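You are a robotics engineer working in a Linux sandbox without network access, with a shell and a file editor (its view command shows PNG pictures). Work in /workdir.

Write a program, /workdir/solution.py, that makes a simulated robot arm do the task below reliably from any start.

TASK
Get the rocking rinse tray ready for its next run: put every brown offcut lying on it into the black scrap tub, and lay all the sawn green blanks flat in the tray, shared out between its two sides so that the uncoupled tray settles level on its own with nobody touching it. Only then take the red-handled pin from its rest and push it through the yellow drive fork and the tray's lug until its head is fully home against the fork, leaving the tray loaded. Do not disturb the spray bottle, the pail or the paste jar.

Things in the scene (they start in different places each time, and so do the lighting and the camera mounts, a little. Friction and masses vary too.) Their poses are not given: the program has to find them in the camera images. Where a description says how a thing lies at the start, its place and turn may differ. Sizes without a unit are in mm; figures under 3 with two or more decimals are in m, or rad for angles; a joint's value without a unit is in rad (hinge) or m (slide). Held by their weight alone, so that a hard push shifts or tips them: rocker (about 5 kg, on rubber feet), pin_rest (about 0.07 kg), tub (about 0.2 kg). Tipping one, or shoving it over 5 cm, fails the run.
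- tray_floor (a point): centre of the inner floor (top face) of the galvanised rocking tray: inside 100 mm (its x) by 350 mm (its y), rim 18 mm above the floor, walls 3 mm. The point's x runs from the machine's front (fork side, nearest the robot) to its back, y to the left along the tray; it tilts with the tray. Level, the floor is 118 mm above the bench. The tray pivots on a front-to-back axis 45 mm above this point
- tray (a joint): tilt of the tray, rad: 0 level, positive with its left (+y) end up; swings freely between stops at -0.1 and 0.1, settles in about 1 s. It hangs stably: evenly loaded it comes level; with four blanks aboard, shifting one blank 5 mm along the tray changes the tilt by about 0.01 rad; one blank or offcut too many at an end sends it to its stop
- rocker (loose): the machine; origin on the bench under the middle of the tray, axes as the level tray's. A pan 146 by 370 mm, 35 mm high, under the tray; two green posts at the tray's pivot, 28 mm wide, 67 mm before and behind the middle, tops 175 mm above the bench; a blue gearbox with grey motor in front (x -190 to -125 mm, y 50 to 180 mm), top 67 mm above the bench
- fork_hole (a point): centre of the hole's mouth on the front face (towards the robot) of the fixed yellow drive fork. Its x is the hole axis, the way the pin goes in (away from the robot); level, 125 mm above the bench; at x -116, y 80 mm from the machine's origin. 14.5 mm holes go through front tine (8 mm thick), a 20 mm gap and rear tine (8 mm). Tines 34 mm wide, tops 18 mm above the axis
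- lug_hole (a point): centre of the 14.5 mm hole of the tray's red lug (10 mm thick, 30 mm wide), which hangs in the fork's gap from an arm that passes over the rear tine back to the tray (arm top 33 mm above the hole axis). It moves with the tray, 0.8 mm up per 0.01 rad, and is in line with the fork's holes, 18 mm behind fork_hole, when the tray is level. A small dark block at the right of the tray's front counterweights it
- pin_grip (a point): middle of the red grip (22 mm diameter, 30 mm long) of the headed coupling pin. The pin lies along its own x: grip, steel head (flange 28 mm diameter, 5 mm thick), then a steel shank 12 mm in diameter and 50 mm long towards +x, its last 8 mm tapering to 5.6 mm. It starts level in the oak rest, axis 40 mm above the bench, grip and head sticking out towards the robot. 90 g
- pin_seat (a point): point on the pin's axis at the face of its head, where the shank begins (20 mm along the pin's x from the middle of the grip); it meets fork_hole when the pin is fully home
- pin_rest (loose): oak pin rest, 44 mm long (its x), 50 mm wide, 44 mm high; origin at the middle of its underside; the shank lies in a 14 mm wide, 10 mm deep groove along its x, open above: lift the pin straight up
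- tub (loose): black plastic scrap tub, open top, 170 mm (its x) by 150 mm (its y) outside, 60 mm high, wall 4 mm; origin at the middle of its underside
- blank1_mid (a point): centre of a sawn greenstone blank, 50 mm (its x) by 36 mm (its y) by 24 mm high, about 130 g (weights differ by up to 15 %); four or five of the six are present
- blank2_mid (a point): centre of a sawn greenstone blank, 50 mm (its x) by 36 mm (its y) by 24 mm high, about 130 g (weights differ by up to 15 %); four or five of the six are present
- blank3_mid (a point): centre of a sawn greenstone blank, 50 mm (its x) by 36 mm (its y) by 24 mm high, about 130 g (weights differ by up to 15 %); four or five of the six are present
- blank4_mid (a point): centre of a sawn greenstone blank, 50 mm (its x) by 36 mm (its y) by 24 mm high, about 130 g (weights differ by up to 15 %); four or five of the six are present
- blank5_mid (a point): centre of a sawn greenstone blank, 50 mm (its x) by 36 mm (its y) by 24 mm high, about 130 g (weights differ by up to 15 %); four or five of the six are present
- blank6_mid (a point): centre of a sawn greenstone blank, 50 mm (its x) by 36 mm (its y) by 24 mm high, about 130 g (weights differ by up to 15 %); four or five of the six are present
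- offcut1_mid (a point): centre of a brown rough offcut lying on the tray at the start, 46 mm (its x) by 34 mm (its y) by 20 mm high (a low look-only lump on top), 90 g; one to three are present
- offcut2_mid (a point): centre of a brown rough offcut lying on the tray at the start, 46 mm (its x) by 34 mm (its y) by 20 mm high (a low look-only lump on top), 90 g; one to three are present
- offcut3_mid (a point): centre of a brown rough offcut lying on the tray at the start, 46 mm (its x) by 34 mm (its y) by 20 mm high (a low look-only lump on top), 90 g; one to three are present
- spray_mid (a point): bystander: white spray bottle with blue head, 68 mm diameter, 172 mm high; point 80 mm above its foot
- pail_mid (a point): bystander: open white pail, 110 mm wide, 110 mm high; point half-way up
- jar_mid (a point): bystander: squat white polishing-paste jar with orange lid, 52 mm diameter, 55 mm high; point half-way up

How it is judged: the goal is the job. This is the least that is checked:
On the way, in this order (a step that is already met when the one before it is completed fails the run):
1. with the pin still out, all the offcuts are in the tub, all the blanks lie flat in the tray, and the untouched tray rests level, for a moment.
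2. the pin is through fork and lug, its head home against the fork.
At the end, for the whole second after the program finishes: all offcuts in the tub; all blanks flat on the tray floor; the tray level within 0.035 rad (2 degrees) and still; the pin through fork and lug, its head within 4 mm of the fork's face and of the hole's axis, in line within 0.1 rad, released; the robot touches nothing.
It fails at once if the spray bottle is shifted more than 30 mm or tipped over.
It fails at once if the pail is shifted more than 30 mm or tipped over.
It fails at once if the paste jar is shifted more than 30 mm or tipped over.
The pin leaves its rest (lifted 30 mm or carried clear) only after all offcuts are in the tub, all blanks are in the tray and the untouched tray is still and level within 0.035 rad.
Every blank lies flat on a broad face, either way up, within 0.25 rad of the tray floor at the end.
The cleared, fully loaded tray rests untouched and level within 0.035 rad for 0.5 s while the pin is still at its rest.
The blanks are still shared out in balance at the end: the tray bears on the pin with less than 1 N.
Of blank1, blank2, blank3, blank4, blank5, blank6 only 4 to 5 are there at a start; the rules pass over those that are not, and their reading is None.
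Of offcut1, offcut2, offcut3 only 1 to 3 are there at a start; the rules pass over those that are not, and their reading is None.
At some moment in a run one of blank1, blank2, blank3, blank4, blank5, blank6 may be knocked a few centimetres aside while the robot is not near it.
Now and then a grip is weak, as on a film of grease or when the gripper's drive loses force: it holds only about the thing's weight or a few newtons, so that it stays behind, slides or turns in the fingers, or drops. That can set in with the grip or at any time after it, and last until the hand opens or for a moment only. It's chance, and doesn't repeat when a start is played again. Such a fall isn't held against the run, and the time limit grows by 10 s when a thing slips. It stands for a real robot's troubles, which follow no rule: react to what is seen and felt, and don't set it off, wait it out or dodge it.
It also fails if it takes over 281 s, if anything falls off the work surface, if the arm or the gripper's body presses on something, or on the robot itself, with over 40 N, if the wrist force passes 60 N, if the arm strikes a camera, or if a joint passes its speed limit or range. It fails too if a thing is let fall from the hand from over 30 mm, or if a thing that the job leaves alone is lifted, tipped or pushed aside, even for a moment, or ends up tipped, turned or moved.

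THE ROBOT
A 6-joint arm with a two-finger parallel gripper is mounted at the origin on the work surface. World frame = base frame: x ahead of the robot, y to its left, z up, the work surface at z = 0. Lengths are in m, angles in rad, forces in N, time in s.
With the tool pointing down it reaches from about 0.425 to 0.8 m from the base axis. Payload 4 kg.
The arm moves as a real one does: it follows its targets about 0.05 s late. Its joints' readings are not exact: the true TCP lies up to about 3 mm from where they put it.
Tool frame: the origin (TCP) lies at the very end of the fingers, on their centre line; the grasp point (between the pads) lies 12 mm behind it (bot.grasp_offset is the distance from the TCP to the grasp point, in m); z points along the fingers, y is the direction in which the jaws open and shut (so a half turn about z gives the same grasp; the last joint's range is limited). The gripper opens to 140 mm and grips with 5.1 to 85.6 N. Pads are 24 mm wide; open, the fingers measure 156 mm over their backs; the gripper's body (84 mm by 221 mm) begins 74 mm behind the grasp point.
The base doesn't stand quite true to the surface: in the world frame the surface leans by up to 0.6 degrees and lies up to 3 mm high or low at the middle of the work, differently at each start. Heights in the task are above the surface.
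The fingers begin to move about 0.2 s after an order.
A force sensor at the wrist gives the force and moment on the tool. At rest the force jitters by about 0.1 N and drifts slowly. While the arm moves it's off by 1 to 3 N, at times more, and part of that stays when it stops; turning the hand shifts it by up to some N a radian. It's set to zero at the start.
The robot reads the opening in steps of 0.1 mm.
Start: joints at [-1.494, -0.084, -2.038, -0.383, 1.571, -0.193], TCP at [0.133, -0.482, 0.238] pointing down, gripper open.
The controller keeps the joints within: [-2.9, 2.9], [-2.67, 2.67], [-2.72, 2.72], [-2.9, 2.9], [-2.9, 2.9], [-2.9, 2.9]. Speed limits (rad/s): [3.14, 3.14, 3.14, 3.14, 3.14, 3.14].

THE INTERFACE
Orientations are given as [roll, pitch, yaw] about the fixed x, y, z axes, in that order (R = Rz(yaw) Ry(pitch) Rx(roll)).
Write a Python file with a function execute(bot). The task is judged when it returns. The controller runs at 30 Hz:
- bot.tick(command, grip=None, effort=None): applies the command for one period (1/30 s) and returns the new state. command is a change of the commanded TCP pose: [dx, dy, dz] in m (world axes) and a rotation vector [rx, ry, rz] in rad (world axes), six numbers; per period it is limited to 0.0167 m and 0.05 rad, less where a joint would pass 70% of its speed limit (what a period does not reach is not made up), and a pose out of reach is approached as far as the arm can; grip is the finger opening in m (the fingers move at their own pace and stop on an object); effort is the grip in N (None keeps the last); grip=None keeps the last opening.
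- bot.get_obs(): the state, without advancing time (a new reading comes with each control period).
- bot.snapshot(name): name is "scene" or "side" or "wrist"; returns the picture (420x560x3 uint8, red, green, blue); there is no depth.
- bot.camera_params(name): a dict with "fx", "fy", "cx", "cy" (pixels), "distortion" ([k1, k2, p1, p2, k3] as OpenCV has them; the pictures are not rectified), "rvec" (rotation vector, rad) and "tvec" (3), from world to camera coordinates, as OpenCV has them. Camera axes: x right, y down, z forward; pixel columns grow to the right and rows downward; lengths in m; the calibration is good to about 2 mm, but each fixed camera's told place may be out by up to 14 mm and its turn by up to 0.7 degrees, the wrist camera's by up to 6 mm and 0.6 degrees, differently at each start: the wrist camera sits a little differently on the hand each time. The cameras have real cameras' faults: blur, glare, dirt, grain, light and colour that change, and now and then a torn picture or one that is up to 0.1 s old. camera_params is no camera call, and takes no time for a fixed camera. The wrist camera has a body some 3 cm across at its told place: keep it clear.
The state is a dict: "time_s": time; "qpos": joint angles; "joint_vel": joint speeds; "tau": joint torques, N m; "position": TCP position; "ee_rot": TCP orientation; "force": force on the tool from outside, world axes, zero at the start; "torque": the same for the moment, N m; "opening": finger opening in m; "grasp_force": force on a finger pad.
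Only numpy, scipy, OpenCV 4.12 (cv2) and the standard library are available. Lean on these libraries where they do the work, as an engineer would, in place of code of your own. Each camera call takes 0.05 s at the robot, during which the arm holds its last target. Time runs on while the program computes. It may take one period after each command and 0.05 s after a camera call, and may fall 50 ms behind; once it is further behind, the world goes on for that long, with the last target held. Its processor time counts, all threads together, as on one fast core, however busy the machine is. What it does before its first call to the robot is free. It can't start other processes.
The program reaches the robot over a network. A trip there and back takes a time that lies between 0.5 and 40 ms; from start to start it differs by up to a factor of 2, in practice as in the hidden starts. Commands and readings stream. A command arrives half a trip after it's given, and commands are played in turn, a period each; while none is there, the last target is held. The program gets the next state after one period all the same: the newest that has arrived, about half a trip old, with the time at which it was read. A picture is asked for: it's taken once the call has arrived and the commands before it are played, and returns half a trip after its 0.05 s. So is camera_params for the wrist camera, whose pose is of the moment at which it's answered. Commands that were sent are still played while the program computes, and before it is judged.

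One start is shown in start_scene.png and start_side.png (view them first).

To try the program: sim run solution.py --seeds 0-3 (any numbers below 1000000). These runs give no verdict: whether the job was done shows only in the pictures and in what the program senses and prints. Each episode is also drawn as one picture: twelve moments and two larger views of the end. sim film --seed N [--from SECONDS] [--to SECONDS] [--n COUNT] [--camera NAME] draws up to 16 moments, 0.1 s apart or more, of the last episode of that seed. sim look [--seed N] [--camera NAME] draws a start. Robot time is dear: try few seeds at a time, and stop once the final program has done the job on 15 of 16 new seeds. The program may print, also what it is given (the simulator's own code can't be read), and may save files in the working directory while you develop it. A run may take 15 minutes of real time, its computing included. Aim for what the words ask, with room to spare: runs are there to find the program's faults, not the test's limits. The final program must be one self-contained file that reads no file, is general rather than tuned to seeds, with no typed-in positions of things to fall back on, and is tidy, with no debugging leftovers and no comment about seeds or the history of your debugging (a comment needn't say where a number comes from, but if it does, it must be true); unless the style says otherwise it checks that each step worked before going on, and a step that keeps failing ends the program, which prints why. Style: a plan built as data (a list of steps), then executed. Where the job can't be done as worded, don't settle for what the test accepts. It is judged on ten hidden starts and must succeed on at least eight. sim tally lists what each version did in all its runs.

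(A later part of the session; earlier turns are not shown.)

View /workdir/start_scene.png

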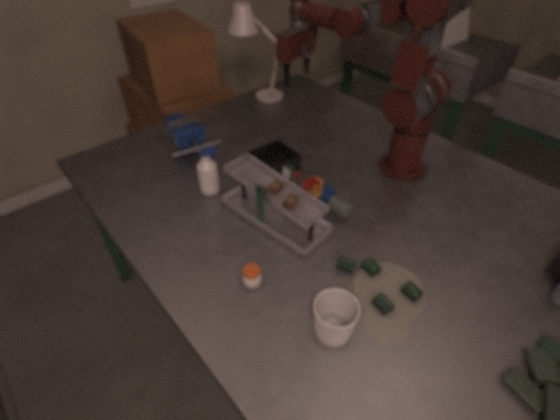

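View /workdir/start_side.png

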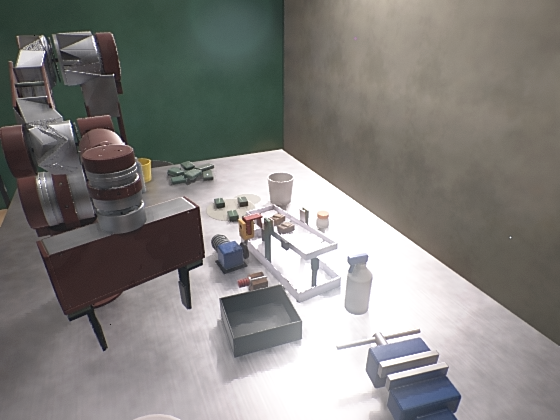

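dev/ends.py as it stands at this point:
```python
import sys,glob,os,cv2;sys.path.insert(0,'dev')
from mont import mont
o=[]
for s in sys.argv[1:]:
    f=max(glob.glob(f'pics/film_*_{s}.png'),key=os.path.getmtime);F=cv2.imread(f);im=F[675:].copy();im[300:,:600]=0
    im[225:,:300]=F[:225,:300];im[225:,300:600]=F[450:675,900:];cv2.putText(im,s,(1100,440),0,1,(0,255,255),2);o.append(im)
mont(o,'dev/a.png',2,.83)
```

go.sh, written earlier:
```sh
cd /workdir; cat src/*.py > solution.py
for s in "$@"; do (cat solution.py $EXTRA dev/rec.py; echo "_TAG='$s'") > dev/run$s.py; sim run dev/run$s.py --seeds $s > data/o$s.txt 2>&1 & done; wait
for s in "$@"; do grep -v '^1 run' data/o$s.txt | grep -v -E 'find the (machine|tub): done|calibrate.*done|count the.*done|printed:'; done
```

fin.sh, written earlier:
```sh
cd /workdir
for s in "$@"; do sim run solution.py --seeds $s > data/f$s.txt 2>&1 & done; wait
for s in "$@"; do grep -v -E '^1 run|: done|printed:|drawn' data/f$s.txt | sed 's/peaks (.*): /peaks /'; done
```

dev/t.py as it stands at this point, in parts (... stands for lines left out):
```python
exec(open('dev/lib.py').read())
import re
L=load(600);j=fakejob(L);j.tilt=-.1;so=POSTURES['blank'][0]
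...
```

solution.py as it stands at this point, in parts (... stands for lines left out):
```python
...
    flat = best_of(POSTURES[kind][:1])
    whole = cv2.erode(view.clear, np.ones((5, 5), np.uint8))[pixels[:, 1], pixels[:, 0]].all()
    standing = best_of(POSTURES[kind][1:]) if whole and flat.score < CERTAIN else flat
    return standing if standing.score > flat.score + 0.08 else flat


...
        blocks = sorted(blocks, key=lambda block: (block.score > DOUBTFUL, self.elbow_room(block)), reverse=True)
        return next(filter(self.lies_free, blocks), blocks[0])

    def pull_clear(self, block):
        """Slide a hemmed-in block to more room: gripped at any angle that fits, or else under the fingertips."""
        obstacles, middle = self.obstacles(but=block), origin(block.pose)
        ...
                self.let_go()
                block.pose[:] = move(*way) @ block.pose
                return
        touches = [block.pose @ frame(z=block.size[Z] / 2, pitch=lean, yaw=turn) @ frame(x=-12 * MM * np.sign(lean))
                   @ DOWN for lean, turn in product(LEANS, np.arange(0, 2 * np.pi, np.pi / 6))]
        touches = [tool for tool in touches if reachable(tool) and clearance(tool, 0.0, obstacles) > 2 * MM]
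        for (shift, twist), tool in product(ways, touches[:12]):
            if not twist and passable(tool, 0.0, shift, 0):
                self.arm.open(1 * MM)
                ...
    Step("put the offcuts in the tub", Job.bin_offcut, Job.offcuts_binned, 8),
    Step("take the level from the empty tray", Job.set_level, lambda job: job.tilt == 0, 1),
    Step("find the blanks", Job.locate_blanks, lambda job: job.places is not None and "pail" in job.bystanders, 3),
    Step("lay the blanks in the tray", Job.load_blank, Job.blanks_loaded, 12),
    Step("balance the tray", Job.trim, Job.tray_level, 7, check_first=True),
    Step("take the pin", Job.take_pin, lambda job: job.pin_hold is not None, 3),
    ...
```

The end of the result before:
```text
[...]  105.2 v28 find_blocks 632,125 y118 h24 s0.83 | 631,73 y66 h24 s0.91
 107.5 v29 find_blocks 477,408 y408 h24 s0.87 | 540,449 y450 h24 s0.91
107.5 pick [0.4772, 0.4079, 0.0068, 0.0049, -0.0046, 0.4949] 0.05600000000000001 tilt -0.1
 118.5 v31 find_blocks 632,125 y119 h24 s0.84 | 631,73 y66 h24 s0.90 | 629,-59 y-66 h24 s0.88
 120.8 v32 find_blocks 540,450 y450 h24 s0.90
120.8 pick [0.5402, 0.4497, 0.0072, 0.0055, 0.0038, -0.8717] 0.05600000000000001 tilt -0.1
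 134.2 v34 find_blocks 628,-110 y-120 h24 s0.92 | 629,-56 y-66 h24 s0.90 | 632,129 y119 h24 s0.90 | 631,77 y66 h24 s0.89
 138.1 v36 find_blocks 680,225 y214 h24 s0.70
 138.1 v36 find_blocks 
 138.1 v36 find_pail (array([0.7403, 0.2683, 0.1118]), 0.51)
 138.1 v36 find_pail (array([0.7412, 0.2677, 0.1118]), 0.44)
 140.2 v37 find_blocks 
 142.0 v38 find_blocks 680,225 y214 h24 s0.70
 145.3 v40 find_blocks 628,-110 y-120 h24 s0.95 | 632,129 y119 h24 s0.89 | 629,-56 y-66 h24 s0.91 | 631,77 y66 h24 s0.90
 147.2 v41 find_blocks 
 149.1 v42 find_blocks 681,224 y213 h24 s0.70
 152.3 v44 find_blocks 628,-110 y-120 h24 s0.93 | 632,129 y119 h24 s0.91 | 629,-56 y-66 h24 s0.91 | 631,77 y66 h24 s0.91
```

```bash
cd /workdir && cat > dev/t.py <<'E'
exec(open('dev/lib.py').read())
L=load(700);j=fakejob(L);j.tilt=0;j.pin_untouched=False
j.bystanders['pail']=column_points(np.array([0.74, 0.2687, 0.1118]),PAIL_RADIUS+.005)
j.on_tray['blank']=j.tray_blocks(L['v'](34),'blank')
j.note_bench_blocks(L['v'](38),'blank');b=j.on_bench['blank'][0];print(p6(inv(j.machine)@b.pose))
ob=j.obstacles(but=b);R=[]
for lean,turn,back in product(np.arange(-1.2,1.21,.1),np.arange(0,2*np.pi,np.pi/18),(12,18)):
    t=b.pose@frame(z=.012,yaw=turn)@frame(x=back*MM*np.sign(lean),pitch=lean)@frame(x=-12*MM*np.sign(lean))@DOWN
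    c=clearance(t,0,ob)
    if c>.002:R.append((lean,turn,back,c*1e3,reachable(t)))
R=np.array(R);print(len(R));print(R[R[:,4]>0][np.argsort(-R[R[:,4]>0][:,3])][:40])
R=[]
for lean,turn in product(np.arange(-1.2,1.21,.1),np.arange(0,2*np.pi,np.pi/18)):
    t=b.pose@frame(z=.012,yaw=turn,pitch=lean)@frame(x=-12*MM*np.sign(lean))@DOWN
    c=clearance(t,0,ob)
    if c>.002 and reachable(t):R.append((lean,turn,c*1e3))
print(np.array(R))
ims=[draw(L['v'](i),[([b.solid],b.pose)],1,False) for i in (23,37,38)];cv2.imwrite('dev/a.png',np.hstack(ims))
E
python3 dev/t.py
```

View /workdir/dev/a.png

```text
[0.0458 0.2146 0.012  0.     0.     0.3025]
60
[[ 0.9     2.0944 18.      8.2228  1.    ]
 [-0.9     5.236  18.      8.2228  1.    ]
 [-1.2     5.0615 18.      7.53    1.    ]
 [ 1.2     1.9199 18.      7.53    1.    ]
 [ 1.1     1.9199 18.      7.3753  1.    ]
 [-1.      5.0615 18.      7.3753  1.    ]
 [ 1.      1.9199 18.      7.3753  1.    ]
 [-1.1     5.0615 18.      7.3753  1.    ]
 [ 1.2     1.9199 12.      7.3225  1.    ]
 [-1.2     5.0615 12.      7.3225  1.    ]
 [ 1.1     1.9199 12.      6.8388  1.    ]
 [-1.1     5.0615 12.      6.8388  1.    ]
 [ 0.9     2.0944 12.      6.4216  1.    ]
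 [-0.9     5.236  12.      6.4216  1.    ]
 [ 1.2     1.7453 18.      5.394   1.    ]
 [-1.2     4.8869 18.      5.394   1.    ]
 [-1.1     4.8869 18.      5.3716  1.    ]
 [ 1.1     1.7453 18.      5.3716  1.    ]
 [-1.2     4.8869 12.      5.3269  1.    ]
 [ 1.2     1.7453 12.      5.3269  1.    ]
 [ 1.      1.9199 12.      5.3119  1.    ]
 [-1.      5.0615 12.      5.3119  1.    ]
 [ 0.9     1.9199 18.      5.0775  1.    ]
 [-0.9     5.0615 18.      5.0775  1.    ]
 [ 0.8     2.0944 18.      5.0414  1.    ]
 [-0.8     5.236  18.      5.0414  1.    ]
 [ 1.1     1.7453 12.      2.9135  1.    ]
 [-1.1     4.8869 12.      2.9135  1.    ]
 [ 0.9     1.9199 12.      2.7275  1.    ]
 [-0.9     5.0615 12.      2.7275  1.    ]
 [ 0.8     2.0944 12.      2.2422  1.    ]
 [-0.8     5.236  12.      2.2422  1.    ]
 [ 1.2     1.5708 18.      2.1246  1.    ]
 [-1.2     4.7124 18.      2.1246  1.    ]]
[[-1.2     5.0615  6.355 ]
 [-1.1     5.0615  3.1302]
 [ 1.1     1.9199  3.1302]
 [ 1.2     1.9199  6.355 ]]
```

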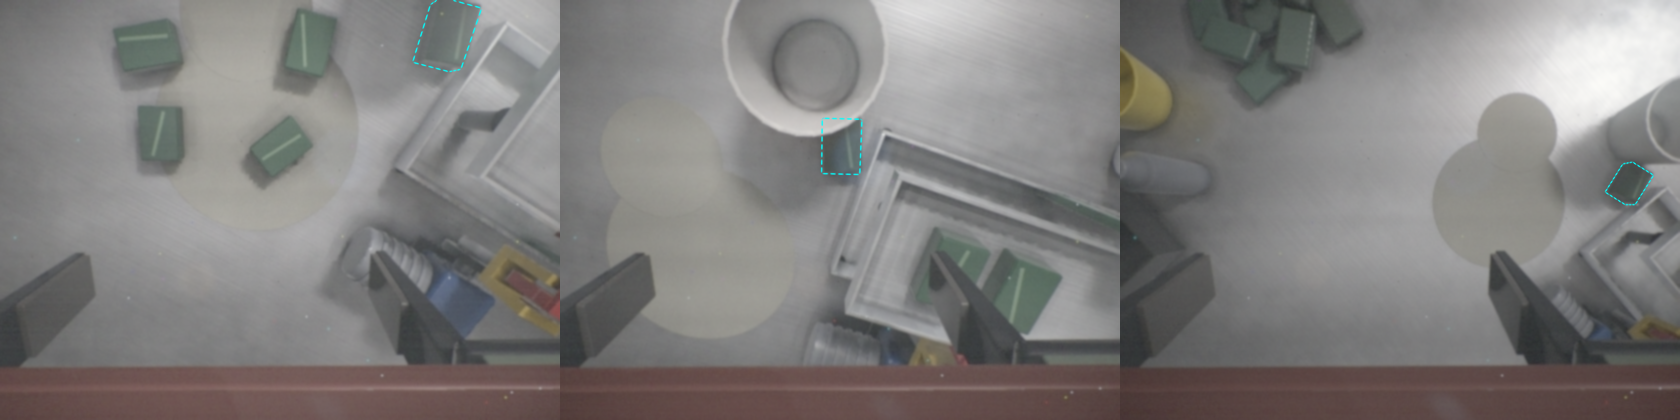

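```bash
cd /workdir && cat > dev/e.py <<'E'
exec(open('dev/ed.py').read())
with F('d_job.py') as f:
    f.between("        touches = [block.pose @ frame(z=block.size[Z] / 2","        for (shift, twist), tool in",'')
    f.r("product(ways, touches[:12])","product(ways, self.touches(block)[:12])")
    f.r('''    def pull_clear(self''','''    def touches(self, block):
        """The poses in which the shut fingers have room to bear on a block's top, best first."""
        obstacles, options = self.obstacles(but=block), []
        for lean, turn in product((*LEANS, -0.9, 0.9), np.arange(0, 2 * np.pi, np.pi / 18)):
            contact = block.pose @ frame(z=block.size[Z] / 2, yaw=turn) @ frame(x=12 * MM * lean, pitch=lean)
            tool = contact @ frame(x=-12 * MM * np.sign(lean)) @ DOWN
            room = min(clearance(tool, 0.0, obstacles), 8 * MM) if reachable(tool) else 0.0
            if room > 3 * MM:
                options.append((room / MM - 8 * abs(lean) - wrist_turn(tool), tool))
        return [tool for _, tool in sorted(options, key=lambda option: -option[0])]

    def pull_clear(self''')
E
python3 dev/e.py; EXTRA=dev/short.py bash dev/go.sh 700 600 521;  grep -E 'find_blocks|pick|pail|mount' data/r700.txt | tail -18; awk 'length>120' solution.py
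```

```text
seed 700: ran (223.96 s, 13.23 s of it while the program computed)
  peaks (forces smoothed over 0.04 s; joint_speed as a share of its limit): {'wrist_N': 9.35, 'joint_speed': 0.68}
     12.5 s  find the pin in its rest: done
     56.3 s  put the offcuts in the tub: done
     56.3 s  take the level from the empty tray: done
     59.9 s  find the blanks: done
    107.8 s  lay the blanks in the tray: it slipped out of the fingers
    125.4 s  lay the blanks in the tray: it cannot be dragged
    190.7 s  lay the blanks in the tray: done
    200.7 s  balance the tray: done
    209.2 s  take the pin: done
    220.5 s  push the pin home: done
    222.1 s  leave the tray loaded and level: done
    Ready: 3 offcut(s) in the tub, 5 blanks in the tray, tilt -0.003 rad, pin 2.2 mm from home.
seed 700 drawn, picture: /workdir/pics/film_147_700.png
seed 600: ran (154.32 s, 9.0 s of it while the program computed)
  peaks (forces smoothed over 0.04 s; joint_speed as a share of its limit): {'wrist_N': 11.5, 'joint_speed': 0.63}
     13.0 s  find the pin in its rest: done
     34.5 s  put the offcuts in the tub: done
     34.5 s  take the level from the empty tray: done
     38.4 s  find the blanks: done
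     92.5 s  lay the blanks in the tray: it slipped out of the fingers
    119.6 s  lay the blanks in the tray: done
    130.6 s  balance the tray: done
    139.0 s  take the pin: done
    150.9 s  push the pin home: done
    152.5 s  leave the tray loaded and level: done
    Ready: 1 offcut(s) in the tub, 4 blanks in the tray, tilt -0.003 rad, pin 0.4 mm from home.
seed 600 drawn, picture: /workdir/pics/film_148_600.png
seed 521: ran (159.07 s, 8.38 s of it while the program computed)
  peaks (forces smoothed over 0.04 s; joint_speed as a share of its limit): {'wrist_N': 11.12, 'joint_speed': 0.6}
     13.3 s  find the pin in its rest: done
     48.2 s  put the offcuts in the tub: done
     48.2 s  take the level from the empty tray: done
     51.6 s  find the blanks: done
    125.6 s  lay the blanks in the tray: done
    135.6 s  balance the tray: done
    144.1 s  take the pin: done
    155.7 s  push the pin home: done
    157.3 s  leave the tray loaded and level: done
    Ready: 2 offcut(s) in the tub, 5 blanks in the tray, tilt -0.004 rad, pin 1.6 mm from home.
seed 521 drawn, picture: /workdir/pics/film_149_521.png
 131.2 v35 find_blocks 539,449 y449 h24 s0.92
131.2 pick [0.539, 0.4486, 0.007, 0.0054, 0.0035, -0.8625] 0.05600000000000001 tilt -0.1
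 144.5 v37 find_blocks 628,-109 y-120 h24 s0.94 | 629,-56 y-66 h24 s0.91 | 632,129 y119 h24 s0.90 | 631,76 y65 h24 s0.89
 146.4 v38 find_blocks 
 147.8 v39 find_blocks 
 149.2 v40 find_blocks 669,220 y209 h24 s0.70
 162.2 v42 find_blocks 628,-110 y-120 h24 s0.94 | 629,-56 y-66 h24 s0.91 | 632,129 y119 h24 s0.91 | 631,76 y65 h24 s0.88
 164.2 v43 find_blocks 627,254 y242 h24 s0.82
164.2 pick [0.6306, 0.25, 0.0109, 0.006, -0.4962, -0.9038] 0.07867743761225579 tilt 0.004851341794793219
 175.7 v45 find_blocks 628,-110 y-120 h24 s0.93 | 629,-56 y-66 h24 s0.92 | 632,129 y119 h24 s0.90 | 631,76 y65 h24 s0.89
 177.7 v46 find_blocks 588,299 y286 h24 s0.71
177.7 pick [0.589, 0.295, 0.0093, 0.0041, -0.3448, -1.2073] 0.07 tilt 0.005212383049356016
 190.7 v48 find_blocks 629,-110 y-120 h24 s0.91 | 632,129 y119 h24 s0.92 | 631,75 y65 h24 s0.86 | 629,-56 y-66 h24 s0.89 | 631,30 y20 h24 s0.89
 191.7 v50 find_blocks 629,-110 y-120 h24 s0.94 | 632,129 y119 h24 s0.92 | 631,75 y65 h24 s0.90 | 629,-56 y-66 h24 s0.87 | 630,30 y20 h24 s0.85
191.7 pick [0.6286, -0.1103, 0.1236, 0.0017, -0.0095, -1.5857] 0.07 tilt -0.015714641171768937
 200.7 v52 find_blocks 628,-118 y-128 h24 s0.93 | 631,75 y65 h24 s0.89 | 632,129 y119 h24 s0.91 | 629,-56 y-66 h24 s0.91 | 631,30 y20 h24 s0.89
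203.8 pick [0.4627, -0.2049, 0.0268, 0.0061, -0.002, 0.0322] 0.042 tilt -0.002139277590590822
 222.1 v58 find_blocks 628,-118 y-128 h24 s0.94 | 632,129 y119 h24 s0.92 | 629,-56 y-66 h24 s0.90 | 631,75 y65 h24 s0.88 | 630,30 y20 h24 s0.89
```

```bash
cd /workdir && grep -E ' 1[01][0-9]\.. v.*find_blocks' data/r700.txt; cat > dev/t.py <<'E'
exec(open('dev/lib.py').read())
L=load(700);j=fakejob(L);ticks(L,119,126,8);print();ticks(L,153,160,8)
for i,w in enumerate(L['views']):
    if w['tool'][1,3]>.15:
        p,s=find_pail(L['v'](i),j.bench)
        if s>.5:print(i,round(w['t']),p,round(s,2))
E
python3 dev/t.py;  cp $(sim film --seed 700 --from 118 --to 160 --n 16 --camera scene | sed 's/picture: //') dev/b.png
```

View /workdir/dev/b.png

```text
 100.0 v27 find_blocks 632,125 y119 h24 s0.84 | 631,72 y65 h24 s0.88 | 629,-59 y-66 h24 s0.88
 102.3 v28 find_blocks 540,450 y450 h24 s0.92 | 674,225 y229 h24 s0.63
 112.2 v30 find_blocks 632,125 y119 h24 s0.86 | 631,72 y65 h24 s0.89 | 629,-59 y-66 h24 s0.89
 114.2 v31 find_blocks 539,448 y449 h24 s0.81
 115.6 v32 find_blocks 539,448 y449 h24 s0.84 | 676,228 y230 h50 s0.63
119.02 [669.  233.5 195.1] [-3.1  2.2 -0.9] [-0.1  0.6  2. ] 1.0 0.0
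119.28 [675.6 227.8 165.1] [ 2.3 -0.3 15.2] [-0.2 -0.3  0.9] 1.0 0.0
119.55 [675.6 227.8  91.7] [-1.  -0.9  8.3] [ 2.3 -0.4 -0.2] 1.0 0.0
119.82 [675.6 227.8  76.4] [ 0.3 -0.4 -0.8] [-0.1 -0.3  1.1] 1.0 0.0
120.08 [675.6 227.8  76.4] [ 0.9 -0.1  0.8] [ 0.1 -0.1  0.1] 1.0 0.0
120.35 [675.6 227.8  76.4] [0.6 0.2 0.5] [-0.4  0.1 -0.2] 1.0 0.0
120.62 [675.6 227.8  76.4] [0.3 0.2 0.3] [-0.2 -0.1  0.4] 1.0 0.0
120.88 [675.6 227.8  75.8] [0.2 0.2 0.8] [ 0.1 -0.  -0.1] 1.0 0.0
121.15 [675.6 227.8  70.9] [0.  0.1 1.2] [-0.2  0.7  0.4] 1.0 0.0
121.42 [675.6 227.8  65.8] [0.2 0.2 1.1] [-0.1 -0.2  0.3] 1.0 0.0
121.68 [675.6 227.8  60.6] [0.2 0.2 1. ] [0.2 0.3 0.3] 1.0 0.0
121.95 [675.6 227.8  56.5] [0.  0.2 0.1] [0.3 0.6 0.1] 1.0 0.0
122.22 [675.6 227.8  56.4] [ 0.   0.2 -0.3] [ 0.  -0.3 -0.1] 1.0 0.0
122.48 [675.6 227.8  55.4] [0.3 0.2 0.6] [ 0.4 -0.3  0.5] 1.0 0.0
122.75 [675.6 227.8  54.2] [0.2 0.2 0.4] [-0.2 -0.1 -0. ] 1.0 0.0
123.02 [675.6 227.8  53. ] [0.2 0.2 0.3] [-0.1 -0.3  0.2] 1.0 0.0
123.28 [675.6 227.8  51.8] [0.2 0.2 0.3] [ 0.  -0.2  0.4] 1.0 0.0
123.55 [675.6 227.8  50.6] [0.2 0.2 0.3] [ 0.1 -0.3  0.2] 1.0 0.0
123.82 [675.6 227.8  49.4] [0.2 0.2 0.2] [0.2 0.  0.4] 1.0 0.0
124.08 [675.6 227.8  48.2] [0.2 0.2 0.3] [-0.2 -0.   0.4] 1.0 0.0
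124.35 [675.6 227.8  47. ] [0.2 0.2 0.3] [-0.1 -0.   0.5] 1.0 0.0
124.62 [675.6 227.8  45.8] [0.2 0.2 0.3] [0.2 0.4 0.6] 1.0 0.0
124.88 [675.6 227.8  44.6] [0.2 0.2 0.3] [-0.1  0.3  0.2] 1.0 0.0
125.15 [675.6 227.8  43.4] [0.2 0.2 0.3] [ 0.1 -0.1  0.2] 1.0 0.0
125.42 [675.6 227.8  42.4] [0.2 0.2 0.1] [-0.   0.2  0.2] 1.0 0.0
125.68 [675.6 227.8  43.1] [ 0.1  0.2 -0.9] [ 0.  -0.1  0.1] 1.0 0.0
125.95 [675.6 227.8  83.2] [ -2.6  -0.4 -19.7] [ 0.3 -0.2 -3.5] 1.0 0.0

153.03 [666.1 222.5 155. ] [ 1.9  1.9 20. ] [1.2 0.6 1.2] 1.0 0.0
153.29 [666.1 222.5  75.2] [ 0.2  0.7 10.2] [ 0.  -0.  -2.8] 1.0 0.0
153.56 [666.1 222.5  59.8] [0.7 0.8 0.3] [0.5 0.4 0.9] 1.0 0.0
153.82 [666.1 222.5  59.8] [0.8 0.6 1.3] [ 0.4 -0.3  0.5] 1.0 0.0
154.09 [666.1 222.5  59.8] [0.5 0.4 1. ] [ 0.2 -0.1  0.7] 1.0 0.0
154.36 [666.1 222.5  59.8] [0.3 0.3 0.5] [ 0.4 -0.5  0.6] 1.0 0.0
154.62 [666.1 222.5  59.2] [0.2 0.2 0.7] [-0.1 -0.3  0.5] 1.0 0.0
154.89 [666.1 222.5  54.3] [-0.1  0.   0.4] [-0.3  0.   0.3] 1.0 0.0
155.16 [666.1 222.5  49.1] [0.1 0.1 0.9] [ 0.1 -0.1  0.8] 1.0 0.0
155.43 [666.1 222.5  44. ] [0.1 0.2 1. ] [ 0.3 -0.4  0.9] 1.0 0.0
155.69 [666.1 222.5  39.9] [0.1 0.1 0.1] [0.9 0.3 0.8] 1.0 0.0
155.96 [666.1 222.5  39.8] [ 0.1  0.1 -0.2] [0.  0.  0.6] 1.0 0.0
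156.22 [666.1 222.5  38.7] [0.3 0.2 0.6] [ 0.4 -0.1  0.6] 1.0 0.0
156.49 [666.1 222.5  37.5] [0.2 0.2 0.3] [ 0.4 -0.   0.9] 1.0 0.0
156.76 [666.1 222.5  36.4] [0.2 0.2 0.3] [0.1 0.  1.1] 1.0 0.0
157.03 [666.1 222.5  35.2] [0.2 0.2 0.4] [-0.1 -0.1  1.3] 1.0 0.3
157.29 [666.1 222.5  34.4] [0.5 0.1 1.1] [-0.8 -0.1  3.6] 1.0 1.4
157.56 [659.9 225.8  34. ] [ 2.3 -1.2  1.3] [ 1.5 -1.   6. ] 1.0 2.8
157.82 [652.9 229.6  33.9] [ 2.2 -1.   1.4] [ 1.5 -0.5  6.3] 1.0 2.7
158.09 [645.9 233.4  33.8] [ 2.3 -0.9  1.4] [ 0.8 -0.6  5.7] 1.0 2.7
158.36 [638.8 237.2  33.7] [ 2.3 -0.9  1.6] [ 2.  -0.6  6.3] 1.0 2.6
158.62 [631.8 241.   33.5] [ 2.4 -0.8  1.8] [ 1.6 -0.6  5.6] 1.0 2.5
158.89 [624.7 244.8  33.3] [ 2.5 -0.8  1.9] [ 1.1 -0.7  5.8] 1.0 2.6
159.16 [617.7 248.6  33.2] [ 2.6 -0.7  2.1] [ 1.5 -0.3  6.4] 1.0 2.7
159.43 [612.4 251.5  33.3] [1.  0.3 1.9] [ 0.5 -0.8  6. ] 1.0 2.7
159.69 [612.4 251.5  62.9] [ -2.1  -0.1 -17.6] [ 0.3 -1.1 -1.9] 1.0 0.0
159.96 [612.4 251.5 155.6] [ -0.6   0.6 -19.2] [ 1.8 -0.4  0.9] 1.0 0.0
17 58 [0.7406 0.2684 0.1118] 0.77
18 60 [0.7401 0.2692 0.1118] 0.56
22 76 [0.741  0.2688 0.1118] 0.66
31 114 [0.7417 0.2694 0.1118] 0.67
32 116 [0.7395 0.2684 0.1118] 0.64
38 146 [0.7405 0.2699 0.1118] 0.62
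39 148 [0.7401 0.2681 0.1118] 0.64
40 149 [0.7402 0.2696 0.1118] 0.73
```

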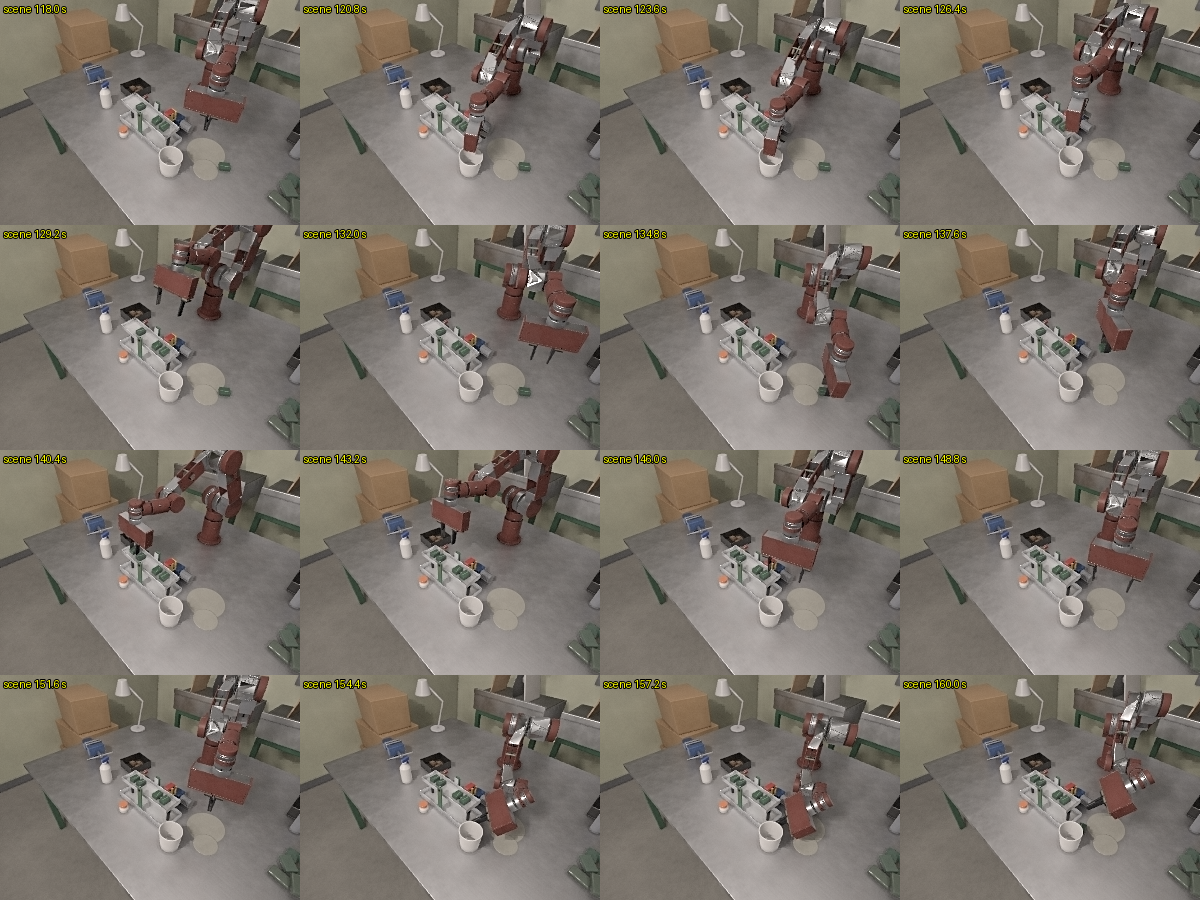

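```bash
cd /workdir && sed -i 's/return standing if standing.score > flat.score + 0.08 else flat/return standing if standing.score > max(flat.score + 0.08, DOUBTFUL) else flat/' src/b_vision.py; sed -i 's/Job.blanks_loaded, 12)/Job.blanks_loaded, 14)/' src/d_job.py; cat src/*.py > solution.py; md5sum solution.py; bash dev/fin.sh 800 801 802 803; python3 dev/ends.py 800 801 802 803; cp dev/a.png dev/b.png; bash dev/fin.sh 804 805 806 807; python3 dev/ends.py 804 805 806 807
```

View /workdir/dev/b.png

View /workdir/dev/a.png

```text
173c5d9937dd7e02647aa8e15a7310bf  solution.py
seed 800: ran (136.32 s, 8.59 s of it while the program computed)
  peaks {'wrist_N': 9.52, 'joint_speed': 0.62}
    Ready: 1 offcut(s) in the tub, 4 blanks in the tray, tilt -0.001 rad, pin 0.8 mm from home.
seed 801: ran (156.75 s, 7.39 s of it while the program computed)
  peaks {'wrist_N': 12.1, 'joint_speed': 0.53}
    Ready: 3 offcut(s) in the tub, 4 blanks in the tray, tilt -0.003 rad, pin 0.5 mm from home.
seed 802: ran (155.77 s, 6.28 s of it while the program computed)
  peaks {'wrist_N': 8.76, 'joint_speed': 0.67}
    127.7 s  push the pin home: the pin turned in the fingers
    Ready: 1 offcut(s) in the tub, 4 blanks in the tray, tilt -0.002 rad, pin 1.8 mm from home.
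seed 803: ran (188.01 s, 8.98 s of it while the program computed)
  peaks {'wrist_N': 9.93, 'joint_speed': 0.53}
     20.6 s  put the offcuts in the tub: it slipped out of the fingers
    Ready: 3 offcut(s) in the tub, 5 blanks in the tray, tilt -0.008 rad, pin 2.4 mm from home.
seed 804: ran (176.3 s, 7.71 s of it while the program computed)
  peaks {'wrist_N': 11.42, 'joint_speed': 0.65}
     48.3 s  put the offcuts in the tub: it slipped out of the fingers
     90.2 s  lay the blanks in the tray: it slipped out of the fingers
    Ready: 3 offcut(s) in the tub, 4 blanks in the tray, tilt -0.005 rad, pin 1.7 mm from home.
seed 805: ran (148.35 s, 7.96 s of it while the program computed)
  peaks {'wrist_N': 10.26, 'joint_speed': 0.52}
    Ready: 2 offcut(s) in the tub, 4 blanks in the tray, tilt -0.006 rad, pin 0.5 mm from home.
seed 806: ran (149.52 s, 8.18 s of it while the program computed)
  peaks {'wrist_N': 13.19, 'joint_speed': 0.59}
     63.4 s  lay the blanks in the tray: it slipped out of the fingers
    Ready: 1 offcut(s) in the tub, 4 blanks in the tray, tilt -0.002 rad, pin 0.4 mm from home.
seed 807: ran (171.52 s, 9.18 s of it while the program computed)
  peaks {'wrist_N': 9.66, 'joint_speed': 0.68}
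     28.5 s  put the offcuts in the tub: it slipped out of the fingers
    Ready: 2 offcut(s) in the tub, 5 blanks in the tray, tilt -0.001 rad, pin 0.4 mm from home.
```

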